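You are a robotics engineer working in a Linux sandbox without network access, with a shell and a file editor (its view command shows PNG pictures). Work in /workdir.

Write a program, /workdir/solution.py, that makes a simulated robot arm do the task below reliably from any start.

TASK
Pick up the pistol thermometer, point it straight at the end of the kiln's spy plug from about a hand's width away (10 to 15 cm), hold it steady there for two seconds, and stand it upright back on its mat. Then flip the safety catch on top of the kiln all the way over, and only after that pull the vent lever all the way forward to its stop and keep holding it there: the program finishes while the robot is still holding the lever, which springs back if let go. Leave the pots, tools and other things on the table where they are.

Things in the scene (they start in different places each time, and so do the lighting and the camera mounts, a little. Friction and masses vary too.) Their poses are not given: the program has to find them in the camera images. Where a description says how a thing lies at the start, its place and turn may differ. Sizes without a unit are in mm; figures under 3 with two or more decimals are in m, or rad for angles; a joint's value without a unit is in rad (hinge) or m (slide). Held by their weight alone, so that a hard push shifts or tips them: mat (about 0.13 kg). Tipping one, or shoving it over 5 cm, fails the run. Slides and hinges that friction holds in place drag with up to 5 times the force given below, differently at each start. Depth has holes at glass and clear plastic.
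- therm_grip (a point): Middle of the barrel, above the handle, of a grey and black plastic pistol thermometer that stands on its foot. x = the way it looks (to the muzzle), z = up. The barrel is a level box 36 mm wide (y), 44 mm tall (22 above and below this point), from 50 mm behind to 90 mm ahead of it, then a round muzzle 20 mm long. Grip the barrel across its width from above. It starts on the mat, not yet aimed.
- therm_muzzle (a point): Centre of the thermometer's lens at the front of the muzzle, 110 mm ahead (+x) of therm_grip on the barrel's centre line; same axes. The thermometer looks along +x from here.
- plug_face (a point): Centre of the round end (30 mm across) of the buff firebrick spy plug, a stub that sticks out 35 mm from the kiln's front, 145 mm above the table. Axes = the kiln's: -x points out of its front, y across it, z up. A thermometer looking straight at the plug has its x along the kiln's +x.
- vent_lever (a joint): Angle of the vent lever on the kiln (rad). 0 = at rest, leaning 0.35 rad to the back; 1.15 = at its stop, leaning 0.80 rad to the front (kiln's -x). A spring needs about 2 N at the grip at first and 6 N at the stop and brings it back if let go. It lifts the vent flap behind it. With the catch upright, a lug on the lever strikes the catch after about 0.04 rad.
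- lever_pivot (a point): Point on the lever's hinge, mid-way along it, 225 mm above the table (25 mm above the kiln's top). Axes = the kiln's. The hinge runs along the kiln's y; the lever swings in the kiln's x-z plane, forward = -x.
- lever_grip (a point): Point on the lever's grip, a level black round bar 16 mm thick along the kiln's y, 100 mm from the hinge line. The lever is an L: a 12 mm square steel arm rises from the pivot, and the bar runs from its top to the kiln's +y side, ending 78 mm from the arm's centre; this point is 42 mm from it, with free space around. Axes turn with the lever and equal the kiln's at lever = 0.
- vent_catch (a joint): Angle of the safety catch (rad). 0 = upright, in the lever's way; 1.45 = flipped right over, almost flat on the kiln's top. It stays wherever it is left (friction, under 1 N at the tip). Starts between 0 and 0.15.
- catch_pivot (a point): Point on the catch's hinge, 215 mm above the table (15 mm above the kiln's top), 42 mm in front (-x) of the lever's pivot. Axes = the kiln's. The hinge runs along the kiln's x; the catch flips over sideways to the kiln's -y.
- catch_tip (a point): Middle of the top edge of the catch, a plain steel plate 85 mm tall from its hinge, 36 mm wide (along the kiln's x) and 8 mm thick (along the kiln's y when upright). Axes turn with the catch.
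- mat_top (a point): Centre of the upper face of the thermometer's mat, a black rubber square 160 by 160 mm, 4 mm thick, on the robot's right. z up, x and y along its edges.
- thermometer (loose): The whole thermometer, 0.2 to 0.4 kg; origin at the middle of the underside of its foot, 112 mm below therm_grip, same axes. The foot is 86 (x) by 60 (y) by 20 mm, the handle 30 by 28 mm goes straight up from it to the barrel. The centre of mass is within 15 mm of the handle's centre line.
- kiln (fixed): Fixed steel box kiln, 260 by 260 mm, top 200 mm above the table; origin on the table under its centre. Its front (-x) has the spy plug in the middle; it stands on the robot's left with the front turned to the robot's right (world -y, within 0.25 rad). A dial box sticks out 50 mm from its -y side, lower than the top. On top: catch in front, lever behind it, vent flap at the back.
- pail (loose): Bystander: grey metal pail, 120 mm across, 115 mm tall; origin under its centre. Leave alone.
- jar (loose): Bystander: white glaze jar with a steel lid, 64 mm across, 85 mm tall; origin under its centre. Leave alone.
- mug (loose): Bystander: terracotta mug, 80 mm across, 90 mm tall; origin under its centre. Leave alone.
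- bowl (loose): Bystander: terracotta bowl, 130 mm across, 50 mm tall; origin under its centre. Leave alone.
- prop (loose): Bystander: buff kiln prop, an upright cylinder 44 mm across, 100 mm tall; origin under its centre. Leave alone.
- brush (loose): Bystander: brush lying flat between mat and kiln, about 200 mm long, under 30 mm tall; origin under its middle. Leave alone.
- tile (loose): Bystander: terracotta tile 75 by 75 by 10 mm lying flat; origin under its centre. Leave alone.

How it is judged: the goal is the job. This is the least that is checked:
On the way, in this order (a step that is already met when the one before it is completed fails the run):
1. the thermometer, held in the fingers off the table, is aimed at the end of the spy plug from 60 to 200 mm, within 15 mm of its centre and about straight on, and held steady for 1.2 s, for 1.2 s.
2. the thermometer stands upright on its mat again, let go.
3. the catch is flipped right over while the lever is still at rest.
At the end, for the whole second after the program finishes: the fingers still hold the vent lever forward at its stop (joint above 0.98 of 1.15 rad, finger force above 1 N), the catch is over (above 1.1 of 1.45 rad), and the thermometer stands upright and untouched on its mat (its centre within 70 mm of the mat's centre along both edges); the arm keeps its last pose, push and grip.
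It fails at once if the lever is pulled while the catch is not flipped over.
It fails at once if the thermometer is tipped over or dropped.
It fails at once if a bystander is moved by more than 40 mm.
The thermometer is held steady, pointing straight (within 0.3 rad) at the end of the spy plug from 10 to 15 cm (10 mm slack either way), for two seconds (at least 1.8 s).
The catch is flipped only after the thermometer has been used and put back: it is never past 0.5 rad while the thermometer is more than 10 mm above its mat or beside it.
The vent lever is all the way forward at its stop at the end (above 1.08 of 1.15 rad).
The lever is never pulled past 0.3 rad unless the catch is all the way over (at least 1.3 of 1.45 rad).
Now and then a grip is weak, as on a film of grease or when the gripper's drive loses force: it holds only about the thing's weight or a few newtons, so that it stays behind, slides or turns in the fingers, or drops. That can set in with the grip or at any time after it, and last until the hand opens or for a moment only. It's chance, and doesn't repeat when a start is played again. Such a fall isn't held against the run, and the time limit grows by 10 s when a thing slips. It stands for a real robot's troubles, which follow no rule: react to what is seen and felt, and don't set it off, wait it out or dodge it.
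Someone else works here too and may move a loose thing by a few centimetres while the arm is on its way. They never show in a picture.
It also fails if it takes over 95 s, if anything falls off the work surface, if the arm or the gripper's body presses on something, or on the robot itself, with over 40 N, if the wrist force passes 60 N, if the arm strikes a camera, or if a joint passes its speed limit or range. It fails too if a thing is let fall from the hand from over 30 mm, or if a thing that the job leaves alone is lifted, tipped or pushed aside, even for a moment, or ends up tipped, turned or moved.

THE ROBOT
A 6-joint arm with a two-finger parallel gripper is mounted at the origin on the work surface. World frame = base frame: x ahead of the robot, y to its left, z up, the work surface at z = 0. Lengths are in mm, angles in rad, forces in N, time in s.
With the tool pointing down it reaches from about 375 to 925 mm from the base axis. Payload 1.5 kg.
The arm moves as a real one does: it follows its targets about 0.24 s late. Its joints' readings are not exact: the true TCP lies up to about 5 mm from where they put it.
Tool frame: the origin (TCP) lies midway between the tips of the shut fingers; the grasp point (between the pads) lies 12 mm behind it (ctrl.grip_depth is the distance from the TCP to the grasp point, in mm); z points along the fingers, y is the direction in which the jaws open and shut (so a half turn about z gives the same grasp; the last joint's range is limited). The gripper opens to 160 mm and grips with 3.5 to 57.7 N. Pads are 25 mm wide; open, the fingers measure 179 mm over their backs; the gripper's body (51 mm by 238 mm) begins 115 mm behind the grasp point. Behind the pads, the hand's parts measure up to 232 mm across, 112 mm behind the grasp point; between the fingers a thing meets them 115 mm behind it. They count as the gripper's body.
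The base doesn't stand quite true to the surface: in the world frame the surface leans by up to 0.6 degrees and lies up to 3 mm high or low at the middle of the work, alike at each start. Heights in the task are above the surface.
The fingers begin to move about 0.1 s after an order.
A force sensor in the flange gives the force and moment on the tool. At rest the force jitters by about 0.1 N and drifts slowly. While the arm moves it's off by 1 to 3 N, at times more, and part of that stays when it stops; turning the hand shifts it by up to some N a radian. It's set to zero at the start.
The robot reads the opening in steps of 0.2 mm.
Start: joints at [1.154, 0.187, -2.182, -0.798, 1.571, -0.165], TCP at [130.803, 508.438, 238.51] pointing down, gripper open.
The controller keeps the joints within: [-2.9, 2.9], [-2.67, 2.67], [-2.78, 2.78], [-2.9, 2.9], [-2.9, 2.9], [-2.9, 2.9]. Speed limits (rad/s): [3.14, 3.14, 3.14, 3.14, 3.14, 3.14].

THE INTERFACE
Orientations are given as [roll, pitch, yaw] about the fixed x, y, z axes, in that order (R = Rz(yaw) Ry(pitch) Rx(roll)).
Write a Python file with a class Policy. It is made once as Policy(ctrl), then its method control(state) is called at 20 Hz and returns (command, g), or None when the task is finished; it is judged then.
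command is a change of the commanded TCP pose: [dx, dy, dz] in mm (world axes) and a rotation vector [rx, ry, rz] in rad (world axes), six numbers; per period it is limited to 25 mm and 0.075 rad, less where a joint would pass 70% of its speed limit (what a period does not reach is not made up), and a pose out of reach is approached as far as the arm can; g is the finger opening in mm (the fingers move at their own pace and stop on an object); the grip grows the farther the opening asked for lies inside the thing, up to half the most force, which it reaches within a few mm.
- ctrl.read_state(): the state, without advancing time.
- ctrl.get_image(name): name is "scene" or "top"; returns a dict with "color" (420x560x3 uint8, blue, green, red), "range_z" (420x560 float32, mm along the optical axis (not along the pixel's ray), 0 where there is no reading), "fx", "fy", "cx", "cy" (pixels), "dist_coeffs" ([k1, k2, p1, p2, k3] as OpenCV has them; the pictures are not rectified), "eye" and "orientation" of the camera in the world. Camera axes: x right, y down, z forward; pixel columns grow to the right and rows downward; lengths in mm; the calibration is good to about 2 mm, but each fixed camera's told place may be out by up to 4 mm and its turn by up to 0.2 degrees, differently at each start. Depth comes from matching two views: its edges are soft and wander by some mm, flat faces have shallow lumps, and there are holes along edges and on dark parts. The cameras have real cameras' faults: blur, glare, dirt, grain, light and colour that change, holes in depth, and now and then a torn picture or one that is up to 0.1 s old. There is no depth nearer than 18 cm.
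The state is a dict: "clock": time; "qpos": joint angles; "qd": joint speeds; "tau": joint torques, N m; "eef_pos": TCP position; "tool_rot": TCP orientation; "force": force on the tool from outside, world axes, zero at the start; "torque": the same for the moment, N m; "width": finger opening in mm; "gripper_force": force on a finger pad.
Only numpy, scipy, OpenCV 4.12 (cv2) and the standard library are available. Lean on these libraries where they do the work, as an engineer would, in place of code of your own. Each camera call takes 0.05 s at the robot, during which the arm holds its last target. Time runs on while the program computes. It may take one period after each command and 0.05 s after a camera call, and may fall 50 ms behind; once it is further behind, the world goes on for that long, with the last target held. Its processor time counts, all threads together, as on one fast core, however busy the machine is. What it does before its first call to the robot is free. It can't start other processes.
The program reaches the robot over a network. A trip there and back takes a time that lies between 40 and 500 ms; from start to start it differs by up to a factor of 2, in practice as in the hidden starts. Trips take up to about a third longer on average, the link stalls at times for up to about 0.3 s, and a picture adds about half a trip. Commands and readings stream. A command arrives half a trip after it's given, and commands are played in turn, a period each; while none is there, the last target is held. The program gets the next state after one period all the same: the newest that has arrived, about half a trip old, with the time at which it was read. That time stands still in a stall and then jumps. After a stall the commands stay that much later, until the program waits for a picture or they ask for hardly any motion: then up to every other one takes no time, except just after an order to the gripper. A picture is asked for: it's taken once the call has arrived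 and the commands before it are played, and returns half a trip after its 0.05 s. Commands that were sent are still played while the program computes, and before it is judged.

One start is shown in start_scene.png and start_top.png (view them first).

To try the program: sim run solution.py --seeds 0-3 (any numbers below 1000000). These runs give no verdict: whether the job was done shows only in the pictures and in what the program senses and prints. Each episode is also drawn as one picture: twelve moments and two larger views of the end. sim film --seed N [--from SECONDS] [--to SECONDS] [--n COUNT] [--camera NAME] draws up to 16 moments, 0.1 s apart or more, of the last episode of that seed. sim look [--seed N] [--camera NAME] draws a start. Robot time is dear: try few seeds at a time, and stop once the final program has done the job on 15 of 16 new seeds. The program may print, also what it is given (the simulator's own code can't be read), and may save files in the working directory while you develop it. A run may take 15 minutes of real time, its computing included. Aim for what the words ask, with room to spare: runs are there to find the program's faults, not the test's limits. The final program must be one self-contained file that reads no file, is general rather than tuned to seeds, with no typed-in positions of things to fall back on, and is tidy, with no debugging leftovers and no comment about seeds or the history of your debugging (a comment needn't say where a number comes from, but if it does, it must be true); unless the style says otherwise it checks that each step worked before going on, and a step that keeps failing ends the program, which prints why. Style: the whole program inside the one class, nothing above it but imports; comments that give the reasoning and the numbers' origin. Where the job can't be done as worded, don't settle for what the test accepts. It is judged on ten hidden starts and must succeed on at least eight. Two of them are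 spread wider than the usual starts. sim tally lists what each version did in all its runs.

View /workdir/start_scene.png

View /workdir/start_top.png

```bash
cd /workdir; ls -la; sim --help; sim run --help; sim film --help; sim look --help; nproc; python3 -c "import numpy, scipy, cv2; print(numpy.__version__, scipy.__version__)"; python3 -c "import matplotlib"
```

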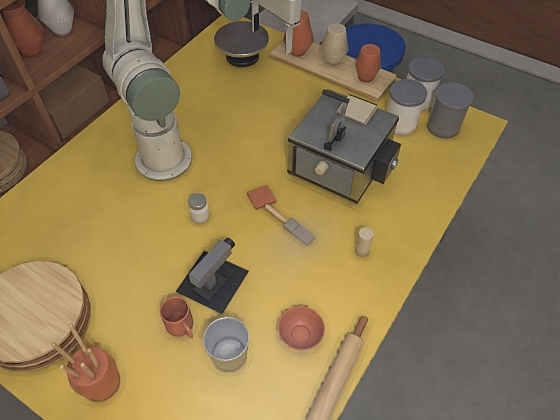

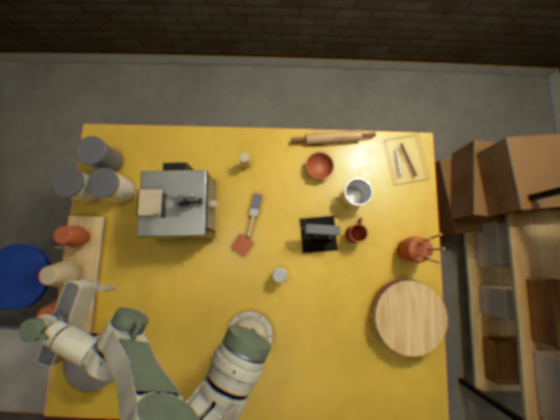

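```text
total 580
drwxr-xr-x  3 agent agent   4096 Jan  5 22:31 .
drwxr-xr-x 23 root  root    4096 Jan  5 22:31 ..
drwxr-xr-x  2 agent agent   4096 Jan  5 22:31 pics
-rw-r--r--  1 agent agent 321499 Jan  1  1970 start_scene.png
-rw-r--r--  1 agent agent 256189 Jan  1  1970 start_top.png
usage: sim [-h] {run,look,film,tally} ...

positional arguments:
  {run,look,film,tally}

options:
  -h, --help            show this help message and exit
usage: sim run [-h] [--seeds SEEDS] [--film] program

positional arguments:
  program

options:
  -h, --help     show this help message and exit
  --seeds SEEDS
  --film
usage: sim film [-h] [--seed SEED] [--from START] [--to STOP] [--n N]
                [--camera CAMERA]

options:
  -h, --help       show this help message and exit
  --seed SEED
  --from START
  --to STOP
  --n N
  --camera CAMERA
usage: sim look [-h] [--seed SEED] [--camera CAMERA]

options:
  -h, --help       show this help message and exit
  --seed SEED
  --camera CAMERA
4
2.3.5 1.16.1
Traceback (most recent call last):
  File "<string>", line 1, in <module>
    import matplotlib
ModuleNotFoundError: No module named 'matplotlib'
```

```bash
cd /workdir; mkdir -p data; cat > probe.py <<'E'
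import numpy as np, pickle, time, os
class Policy:
    def __init__(s, ctrl):
        s.c=ctrl
    def control(s, st):
        d={'st':st,'scene':[],'top':[]}
        t=[st['clock']]
        for i in range(4):
            for n in ('scene','top'):
                d[n].append(s.c.get_image(n)); t.append(s.c.read_state()['clock'])
        print(np.round(t,2), s.c.grip_depth, [a for a in dir(s.c) if a[0]!='_'])
        print(st)
        for n in ('scene','top'):
            print({k:v for k,v in d[n][0].items() if k not in('color','range_z')})
        fn='data/p_%d.pkl'%time.time_ns(); print(fn)
        pickle.dump(d,open(fn,'wb'))
        return None
E
time sim run probe.py --seeds 0-11 > probe.log; head -c 6000 probe.log; ls data pics
```

```text
seed 0: ran (2.18 s)
  peaks (forces smoothed over 0.04 s; joint_speed as a share of its limit): {'wrist_N': 0.11, 'joint_speed': 0.0}
  printed:
    [0.   0.09 0.21 0.32 0.42 0.54 0.65 0.76 0.87] 11.5 ['MotionError', 'get_image', 'grip_depth', 'read_state']
    {'clock': 0.0, 'qpos': array([ 1.15386742,  0.18706597, -2.18965179, -0.79192448,  1.57087744,
           -0.1652044 ]), 'qd': array([ 1.51552782e-03, -6.20704496e-04, -4.99004041e-03, -1.70743785e-03,
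           -3.55308711e-03,  3.95648547e-05]), 'tau': array([-2.74322221e-01, -3.44236504e+01,  1.96013241e+01, -5.00187249e+00,
           -1.72665392e-02,  2.80767024e-03]), 'eef_pos': array([128.39435886, 503.13823893, 233.73427577]), 'tool_rot': array([-3.13921065,  0.01379303,  1.31908768]), 'force': array([0., 0., 0.]), 'torque': array([-4.26964389e-05, -6.00752536e-04,  3.63401457e-04]), 'gripper_force': 0.0, 'width': 160.024}
    {'fx': 529.1999999999999, 'fy': 529.1999999999999, 'cx': 271.71250000000003, 'cy': 216.76250000000002, 'dist_coeffs': array([0.0177, 0.    , 0.    , 0.    , 0.    ]), 'eye': array([1041.94130027, -848.86929947, 1417.27986505]), 'orientation': array([-2.5147501 ,  0.00374408,  0.62414052])}
    {'fx': 293.0, 'fy': 293.0, 'cx': 283.25, 'cy': 209.5, 'dist_coeffs': array([-0.0212,  0.    ,  0.    ,  0.    ,  0.    ]), 'eye': array([ 349.05163828, -128.15302965, 1338.06288214]), 'orientation': array([-2.98846595e+00, -1.02042649e-03, -1.55841346e+00])}
    data/p_1799188412429948365.pkl
seed 1: ran (2.63 s)
  peaks (forces smoothed over 0.04 s; joint_speed as a share of its limit): {'wrist_N': 0.11, 'joint_speed': 0.0}
  printed:
    [0.   0.13 0.3  0.47 0.63 0.8  0.97 1.13 1.29] 11.5 ['MotionError', 'get_image', 'grip_depth', 'read_state']
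    {'clock': 0.0, 'qpos': array([ 1.15386988,  0.18706822, -2.18965521, -0.79192692,  1.57087813,
           -0.16519791]), 'qd': array([-0.00114554,  0.00125517, -0.00442248, -0.00026604,  0.00385185,
            0.00339723]), 'tau': array([-2.72788908e-01, -3.44329223e+01,  1.96048236e+01, -5.00082243e+00,
           -9.45311531e-03,  6.56386874e-03]), 'eef_pos': array([128.39240784, 503.13741013, 233.73213295]), 'tool_rot': array([-3.13920952,  0.01379612,  1.31908365]), 'force': array([0., 0., 0.]), 'torque': array([0.00696306, 0.00464177, 0.00262376]), 'gripper_force': 0.0, 'width': 160.024}
    {'fx': 529.1999999999999, 'fy': 529.1999999999999, 'cx': 271.71250000000003, 'cy': 216.76250000000002, 'dist_coeffs': array([0.0177, 0.    , 0.    , 0.    , 0.    ]), 'eye': array([1025.24694458, -828.70408142, 1419.76055227]), 'orientation': array([-2.54205061,  0.01796221,  0.58140606])}
    {'fx': 293.0, 'fy': 293.0, 'cx': 283.25, 'cy': 209.5, 'dist_coeffs': array([-0.0212,  0.    ,  0.    ,  0.    ,  0.    ]), 'eye': array([ 350.74769527, -108.24123114, 1321.51287366]), 'orientation': array([-2.98399065, -0.0283288 , -1.55647591])}
    data/p_1799188412113857949.pkl
seed 2: ran (2.36 s)
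  peaks (forces smoothed over 0.04 s; joint_speed as a share of its limit): {'wrist_N': 0.11, 'joint_speed': 0.0}
  printed:
    [0.   0.11 0.24 0.38 0.51 0.64 0.77 0.9  1.03] 11.5 ['MotionError', 'get_image', 'grip_depth', 'read_state']
    {'clock': 0.0, 'qpos': array([ 1.15387318,  0.18706831, -2.18965363, -0.79192471,  1.57087546,
           -0.16519594]), 'qd': array([-0.00162542, -0.00114741,  0.00131066,  0.00128253,  0.00198725,
           -0.00278998]), 'tau': array([-2.74296820e-01, -3.44391550e+01,  1.96010478e+01, -5.00201345e+00,
           -1.66249523e-02, -5.11391351e-03]), 'eef_pos': array([128.39149589, 503.13771492, 233.73232622]), 'tool_rot': array([-3.13921207,  0.01379728,  1.31908499]), 'force': array([0., 0., 0.]), 'torque': array([-0.00010689,  0.00101158,  0.00076283]), 'gripper_force': 0.0, 'width': 160.024}
    {'fx': 529.1999999999999, 'fy': 529.1999999999999, 'cx': 271.71250000000003, 'cy': 216.76250000000002, 'dist_coeffs': array([0.0177, 0.    , 0.    , 0.    , 0.    ]), 'eye': array([1015.07522081, -824.24461058, 1413.99764382]), 'orientation': array([-2.52021829e+00, -1.37063383e-03,  5.98888807e-01])}
    {'fx': 293.0, 'fy': 293.0, 'cx': 283.25, 'cy': 209.5, 'dist_coeffs': array([-0.0212,  0.    ,  0.    ,  0.    ,  0.    ]), 'eye': array([ 346.80535749, -135.94397968, 1320.57255339]), 'orientation': array([-2.9903206 ,  0.02969078, -1.56840726])}
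    data/p_1799188412013267117.pkl
seed 3: ran (2.54 s)
  peaks (forces smoothed over 0.04 s; joint_speed as a share of its limit): {'wrist_N': 0.11, 'joint_speed': 0.0}
  printed:
    [0.   0.12 0.28 0.43 0.58 0.74 0.9  1.05 1.21] 11.5 ['MotionError', 'get_image', 'grip_depth', 'read_state']
    {'clock': 0.0, 'qpos': array([ 1.1538708 ,  0.18706786, -2.18965609, -0.79192499,  1.57088143,
           -0.1651992 ]), 'qd': array([-0.00225915,  0.0024995 , -0.0007153 ,  0.00204854, -0.00110465,
           -0.00188631]), 'tau': array([-2.80214786e-01, -3.44496266e+01,  1.95994548e+01, -4.99408078e+00,
           -1.32883505e-02, -1.03461014e-03]), 'eef_pos': array([128.39072537, 503.13702499, 233.73154507]), 'tool_rot': array([-3.13920584,  0.01379799,  1.31908587]), 'force': array([0., 0., 0.]), 'torque': array([-0.00548163,  0.00085857,  0.00417879]), 'gripper_force': 0.0, 'width': 160.024}
    {'fx': 529.1999999999999, 'fy': 529.1999999999999, 'cx': 271.71250000000003, 'cy': 216.76250000000002, 'dist_coeffs': array([0.0177, 0.    , 0.    , 0.    , 0.    ]), 'eye': array([1031.4355763 , -824.90613354, 1414.39893199]), 'orientation': array([-2.52560744,  0.00897317,  0.61114884])}
    {'fx': 293.0, 'fy': 293.0, 'cx': 283.25, 'cy': 209.5, 'dist_coeffs': array([-0.0212,  0.    ,  0.    ,  0.    ,  0.    ]), 'eye': array([ 376.2184746 , -139.56516939, 1353.66382562]), 'orientation': array([-3.02942746,  0.00509471, -1.55606873])}
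    data/p_1799188411949524081.pkl
seed 4: ran (2.53 s)
  peaks (forces smoothed over 0.04 s; joint_speed as a share of its limit): {'wrist_N': 0.11, 'joint_speed': 0.0}
  printed:
    [data:
p_1799188411949524081.pkl
p_1799188412013267117.pkl
p_1799188412113857949.pkl
p_1799188412429948365.pkl
p_1799188418584190167.pkl
p_1799188418593293043.pkl
p_1799188418663793634.pkl
p_1799188419196308745.pkl
p_1799188424195435010.pkl
p_1799188424785971973.pkl
p_1799188424897281242.pkl
p_1799188425647565529.pkl

pics:

real	0m20.076s
user	0m0.021s
sys	0m0.011s
```

```bash
cd /workdir; i=0; for f in $(grep -o 'data/p_.*pkl' probe.log); do mv $f data/s$i.pkl; i=$((i+1)); done; grep -o '^    \[0\..*\] 11' probe.log
cat > util.py <<'E'
import numpy as np, cv2, pickle
from scipy.spatial.transform import Rotation as Rot
def load(i): return pickle.load(open(f'data/s{i}.pkl','rb'))
def K(im): return np.array([[im['fx'],0,im['cx']],[0,im['fy'],im['cy']],[0,0,1]])
def cloud(im,z=None):
    z=im['range_z'] if z is None else z
    v,u=np.mgrid[:420,:560]
    n=cv2.undistortPoints(np.stack([u,v],-1).reshape(-1,1,2).astype(np.float32),K(im),im['dist_coeffs']).reshape(420,560,2)
    P=np.dstack([n,np.ones((420,560))])*z[...,None]
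    return P@Rot.from_euler('xyz',im['orientation']).as_matrix().T+im['eye']
def proj(im,P):
    R=Rot.from_euler('xyz',im['orientation']).as_matrix()
    return cv2.projectPoints((np.asarray(P,float).reshape(-1,3)-im['eye'])@R,np.zeros(3),np.zeros(3),K(im),im['dist_coeffs'])[0].reshape(-1,2)
def hm(P,z,lo=-10,hi=330):
    h=cv2.applyColorMap(np.clip((P[...,2]-lo)/(hi-lo)*255,0,255).astype(np.uint8),cv2.COLORMAP_TURBO); h[z==0]=0; return h
E
cat > v1.py <<'E'
from util import *
for n in ('scene','top'):
    ims=[load(i)[n][0]['color'] for i in range(12)]
    if n=='top': ims=[cv2.resize(a[90:330,110:430],None,fx=1.6,fy=1.6,interpolation=cv2.INTER_CUBIC) for a in ims]
    else: ims=[cv2.resize(a[50:400,100:480],None,fx=1.35,fy=1.35,interpolation=cv2.INTER_CUBIC) for a in ims]
    cv2.imwrite(f'all_{n}.png',np.vstack([np.hstack(ims[i*4:i*4+4]) for i in range(3)]))
d=load(0);rows=[]
for n in ('scene','top'):
    im=d[n][0]; rows.append(np.hstack([im['color'],hm(cloud(im),im['range_z'])]))
cv2.imwrite('a.png',cv2.resize(np.vstack(rows),None,fx=1.7,fy=1.7,interpolation=cv2.INTER_NEAREST))
E
python3 v1.py
```

View /workdir/all_scene.png

View /workdir/all_top.png

View /workdir/a.png

```text
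    [0.   0.09 0.21 0.32 0.42 0.54 0.65 0.76 0.87] 11
    [0.   0.13 0.3  0.47 0.63 0.8  0.97 1.13 1.29] 11
    [0.   0.11 0.24 0.38 0.51 0.64 0.77 0.9  1.03] 11
    [0.   0.12 0.28 0.43 0.58 0.74 0.9  1.05 1.21] 11
    [0.   0.12 0.28 0.42 0.58 0.73 0.88 1.04 1.19] 11
    [0.   0.1  0.21 0.32 0.43 0.55 0.66 0.78 0.88] 11
    [0.   0.11 0.24 0.38 0.52 0.65 0.78 0.92 1.05] 11
    [0.   0.12 0.26 0.4  0.55 0.69 0.83 0.98 1.12] 11
    [0.   0.1  0.21 0.32 0.44 0.55 0.67 0.78 0.89] 11
    [0.   0.09 0.21 0.32 0.43 0.54 0.66 0.77 0.88] 11
    [0.   0.12 0.27 0.41 0.56 0.71 0.86 1.01 1.16] 11
    [0.   0.12 0.25 0.39 0.53 0.68 0.81 0.95 1.09] 11
```

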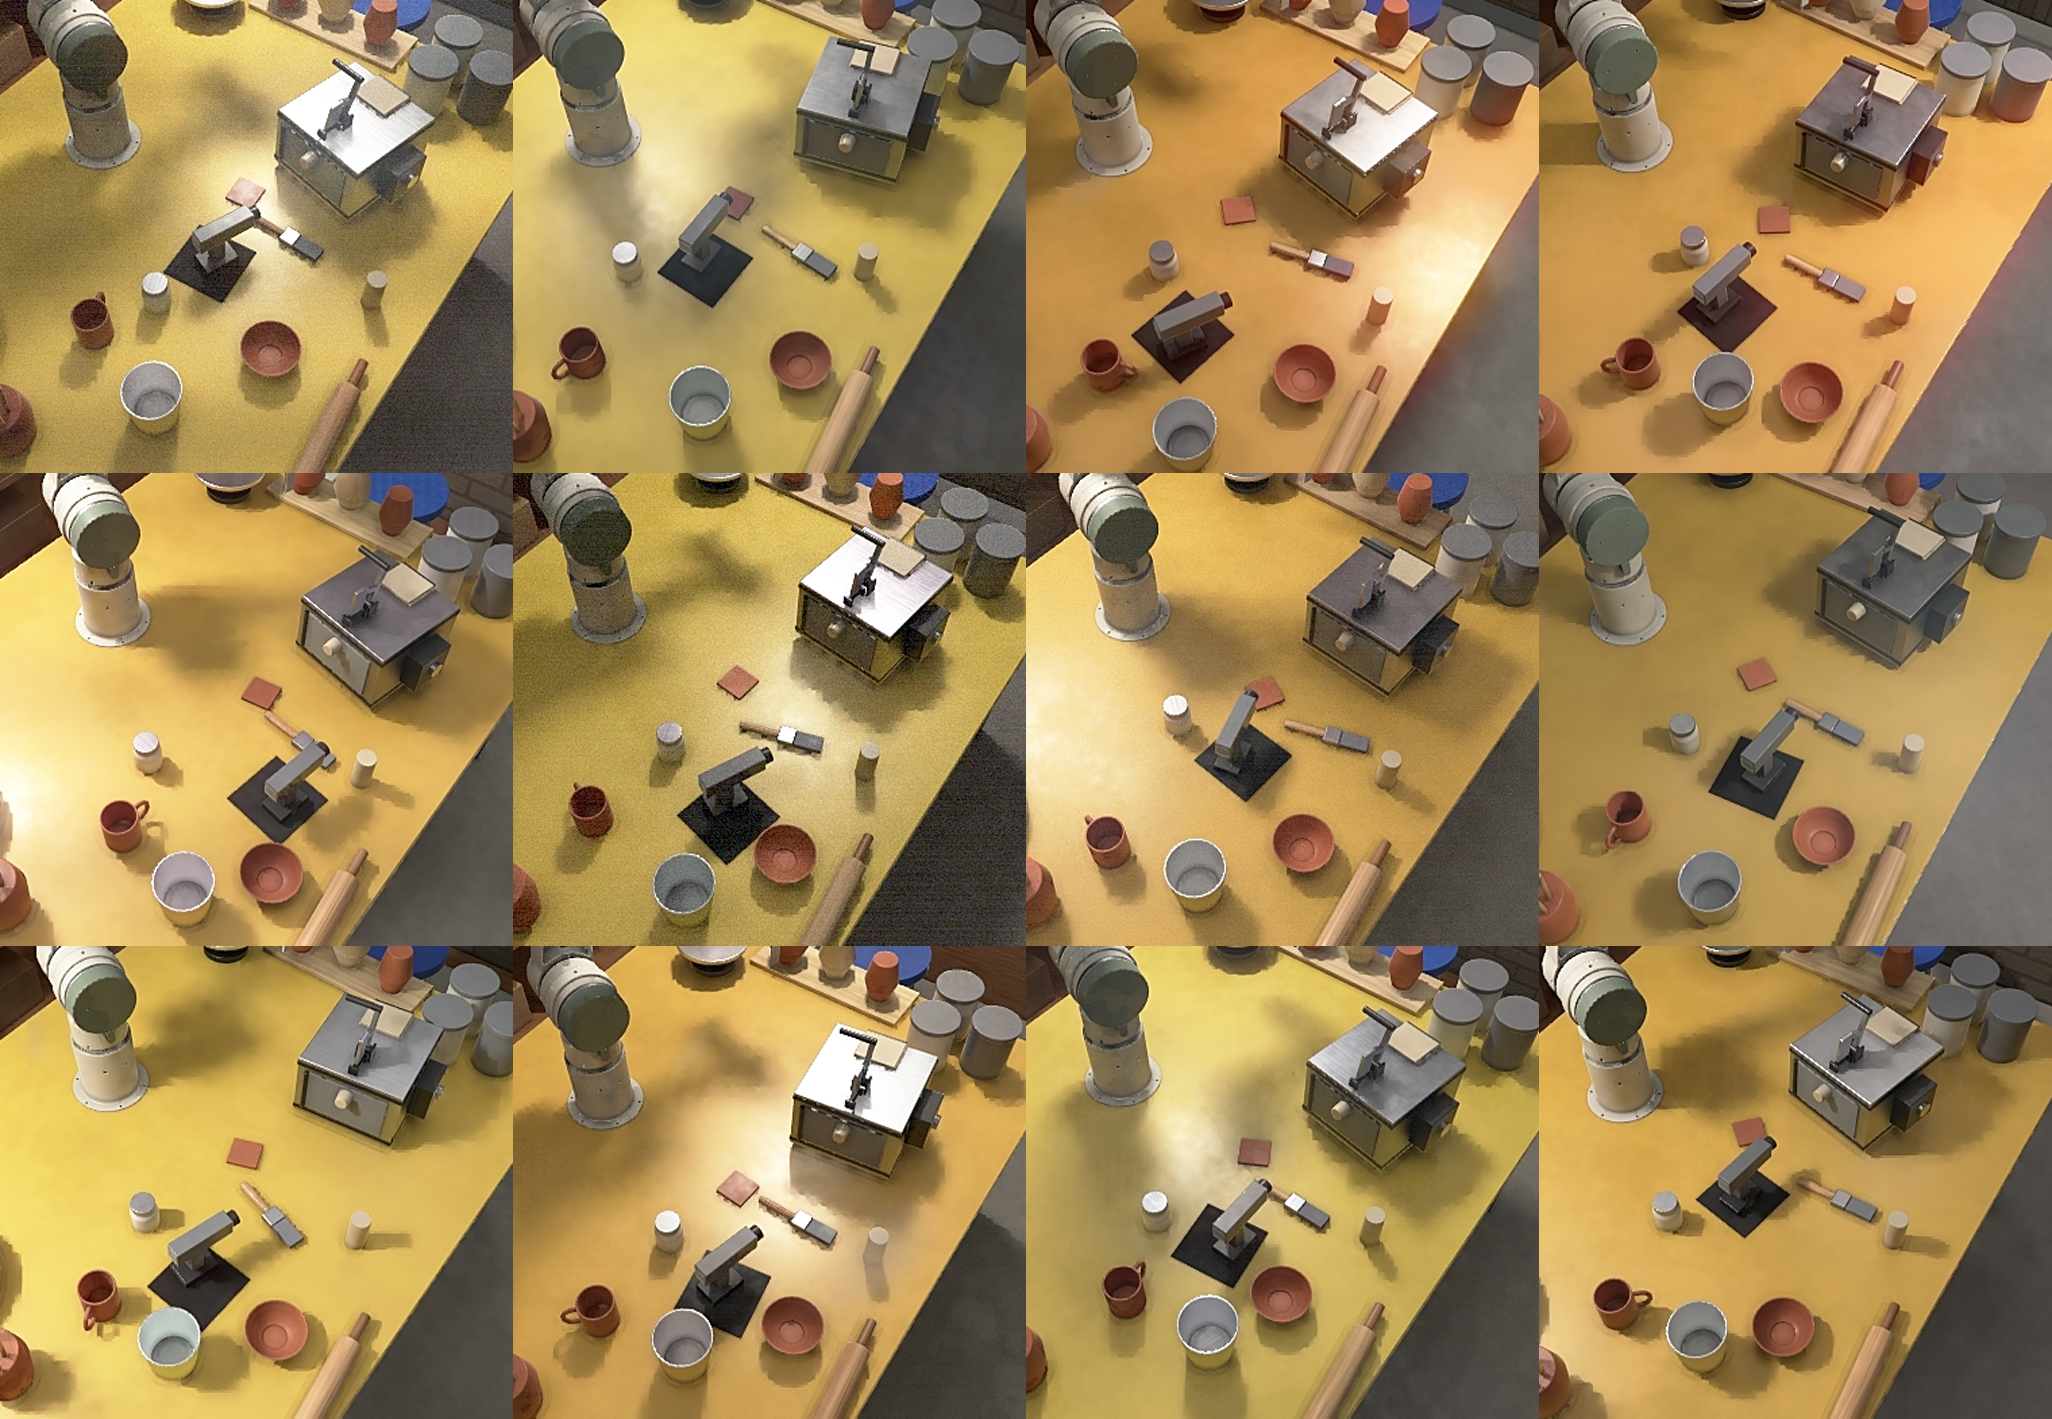

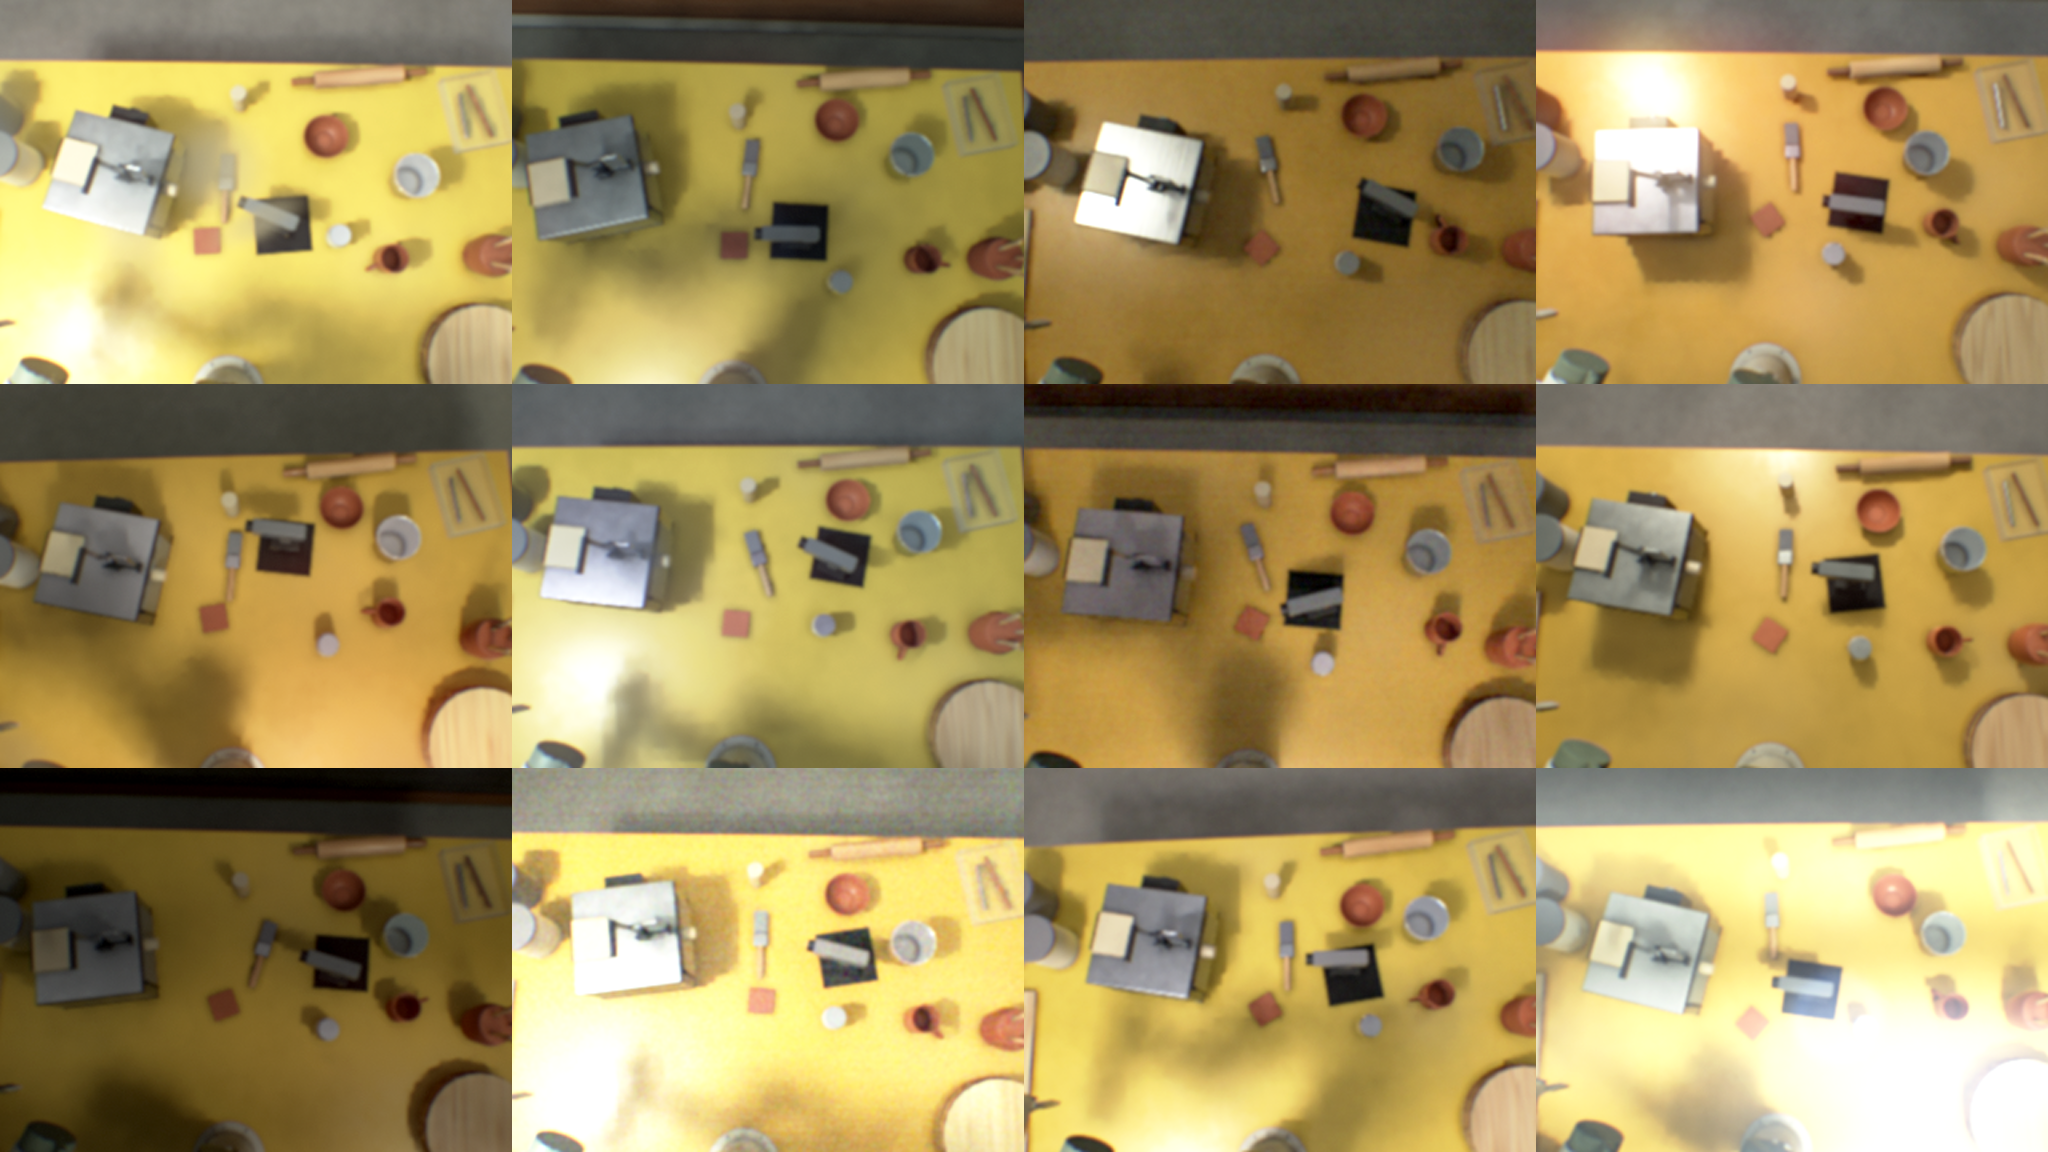

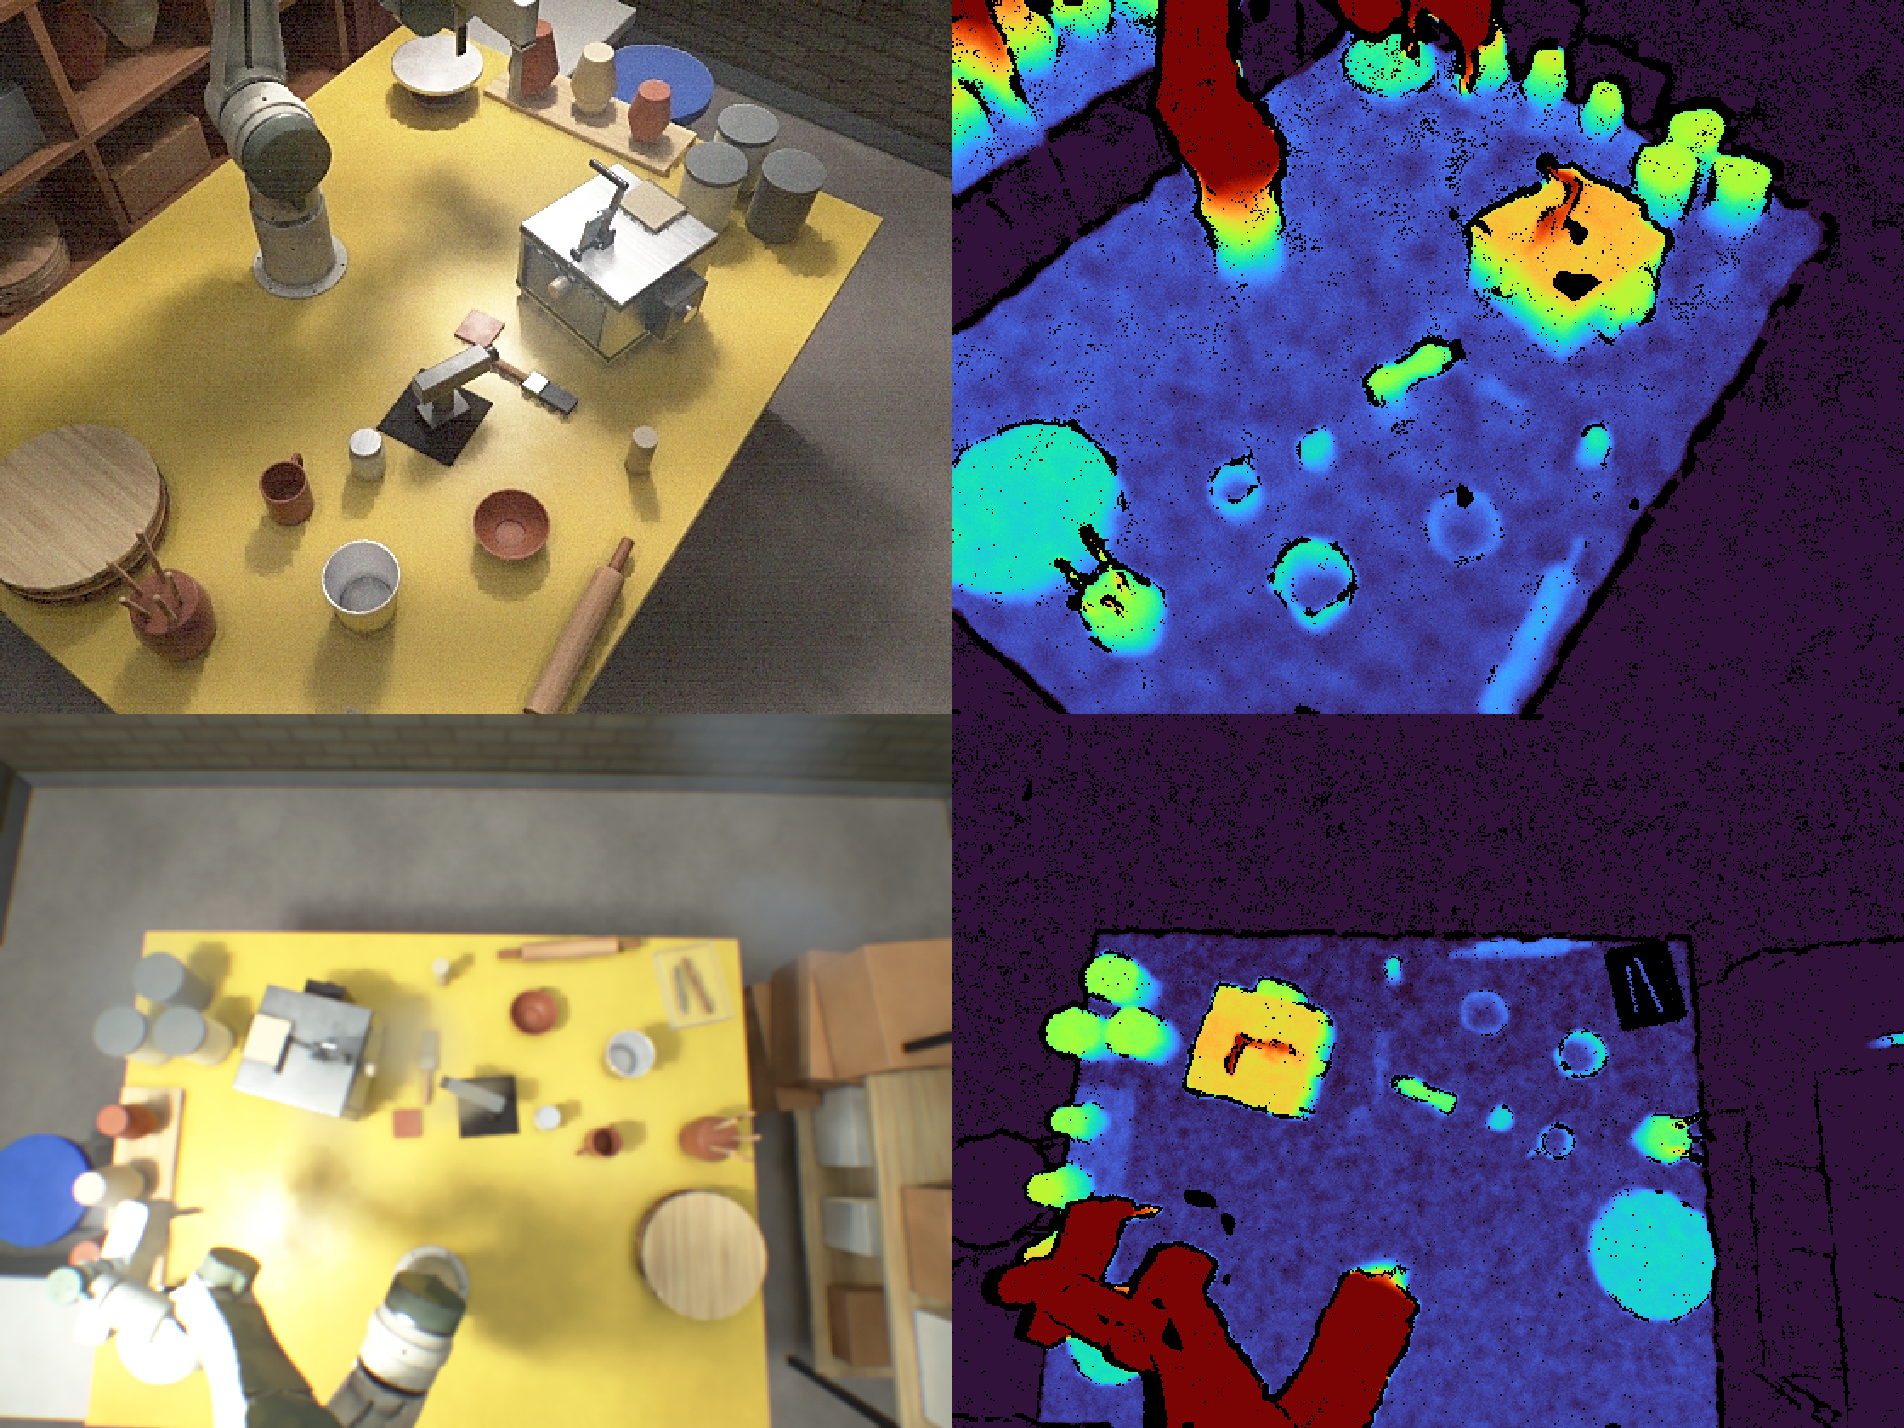

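```bash
cd /workdir; cat > v2.py <<'E'
from util import *
import warnings; warnings.simplefilter('ignore')
from scipy import ndimage as ni
ks=[];ts=[]
for i in range(12):
    d=load(i)
    for n in ('top','scene'):
        im=d[n][0]; Z=np.array([a['range_z'] for a in d[n]]); Z[Z==0]=np.nan; z=np.nanmedian(Z,0)
        P=cloud(im,z); m=(P[...,0]>200)&(P[...,0]<800)&(abs(P[...,1])<600)&(abs(P[...,2])<30)
        Q=P[m]; A=np.c_[Q[:,0]-550,Q[:,1],np.ones(len(Q))]; k=np.ones(len(Q),bool)
        for _ in range(4):
            c=np.linalg.lstsq(A[k],Q[k,2],rcond=None)[0]; r=Q[:,2]-A@c; k=abs(r)<2.5*r[k].std()
        H=P[...,2]-((P[...,0]-550)*c[0]+P[...,1]*c[1]+c[2])
        km=(abs(H-200)<15)&(P[...,0]>300)&(P[...,0]<900)&(abs(P[...,1])<600)
        tm=(abs(H-135)<15)&(P[...,0]>300)&(P[...,0]<900)&(abs(P[...,1]+200)<250)
        print(i,n,np.round(c*[1e3,1e3,1],1),'sd %.1f temporal %.1f'%(r[k].std(),np.nanmedian(np.nanstd(Z,0)[m])),P[km].mean(0).round(),np.median(H[km]).round(1),np.median(P[tm],0).round(),np.median(H[tm]).round(1))
        if n=='top': kc=P[km].mean(0); tc=np.median(P[tm],0)
        else:
            col=np.mean([a['color'] for a in d[n]],0).astype(np.uint8)
            u,v=proj(im,kc)[0].astype(int); ks.append(cv2.resize(col[v-55:v+75,u-65:u+65],None,fx=5,fy=5,interpolation=cv2.INTER_CUBIC))
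            u,v=proj(im,tc)[0].astype(int); ts.append(cv2.resize(col[v-35:v+58,u-46:u+47],(650,650),interpolation=cv2.INTER_CUBIC))
cv2.imwrite('a.png',np.vstack([np.hstack([ks[i] for i in (2,8,11)]),np.hstack([ks[i] for i in (4,9,10)]),np.hstack([ts[i] for i in (2,6,11)])]))
E
python3 v2.py
```

View /workdir/a.png

```text
0 top [-9.7 -1.   2.5] sd 2.9 temporal 3.0 [570. 291. 203.] 199.9 [ 478. -102.  137.] 134.2
0 scene [-8.8  2.5 14.5] sd 4.0 temporal 3.6 [593. 268. 214.] 198.1 [ 488. -118.  146.] 131.8
1 top [-5.9  2.   2. ] sd 2.9 temporal 2.9 [553. 356. 203.] 199.7 [ 434. -140.  138.] 135.7
1 scene [-3.7  0.  -3.9] sd 4.1 temporal 3.7 [577. 339. 197.] 201.4 [ 440. -143.  128.] 131.4
2 top [-7.1 -0.5  4.2] sd 2.8 temporal 3.0 [540. 292. 205.] 199.8 [ 508. -323.  139.] 134.2
2 scene [-9.1  0.   4.7] sd 4.2 temporal 3.7 [557. 273. 205.] 200.0 [ 512. -328.  137.] 132.3
3 top [-8.4 -3.6 14.6] sd 3.0 temporal 3.0 [523. 284. 213.] 198.4 [ 482. -242.  150.] 134.0
3 scene [-7.1 -3.1  2.4] sd 4.3 temporal 3.7 [544. 267. 201.] 199.4 [ 488. -245.  135.] 131.6
4 top [-5.7  0.1  3.8] sd 3.0 temporal 3.0 [594. 311. 203.] 199.0 [ 678. -136.  138.] 134.5
4 scene [-8.4 -0.4  3.3] sd 4.1 temporal 3.8 [609. 296. 202.] 198.3 [ 683. -146.  135.] 132.9
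5 top [-6.4 -1.1  3.4] sd 3.0 temporal 3.0 [583. 336. 204.] 200.3 [ 588. -238.  138.] 135.0
5 scene [-7.7 -1.8  2.3] sd 4.3 temporal 3.7 [599. 320. 201.] 199.7 [ 593. -243.  134.] 131.9
6 top [-5.7 -2.1  7.1] sd 3.0 temporal 2.9 [557. 296. 206.] 198.9 [ 483. -173.  143.] 134.8
6 scene [-6.8  0.8  1.2] sd 4.2 temporal 3.8 [579. 281. 200.] 198.8 [ 487. -168.  134.] 132.4
7 top [-6.2 -1.6  3.1] sd 2.9 temporal 2.9 [563. 343. 203.] 199.8 [ 556. -186.  138.] 134.6
7 scene [-11.2  -0.4   3.1] sd 4.1 temporal 3.7 [587. 328. 203.] 200.5 [ 561. -199.  137.] 133.7
8 top [-9.4 -1.8 -1.9] sd 3.0 temporal 3.1 [541. 348. 199.] 200.7 [ 527. -258.  133.] 134.8
8 scene [-3.4 -5.6  2.9] sd 4.1 temporal 3.7 [569. 332. 201.] 200.2 [ 542. -272.  139.] 134.9
9 top [-7.2 -1.9  4.5] sd 3.1 temporal 2.9 [589. 295. 204.] 199.0 [ 572. -241.  139.] 134.5
9 scene [-7.2  2.6 10.5] sd 4.0 temporal 3.7 [604. 274. 208.] 197.0 [ 574. -254.  143.] 133.3
10 top [-7.6  2.3 -5.4] sd 3.1 temporal 3.1 [592. 290. 196.] 200.7 [ 541. -195.  130.] 135.9
10 scene [-1.8  2.8  6.1] sd 4.0 temporal 3.7 [619. 269. 206.] 198.3 [ 556. -202.  139.] 133.6
11 top [ -9.1  -0.4 -12. ] sd 3.5 temporal 3.1 [526. 312. 190.] 201.6 [443. -81. 124.] 135.4
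11 scene [-10.    0.7  -2.7] sd 4.1 temporal 3.7 [535. 292. 196.] 198.0 [447. -86. 130.] 131.8
```

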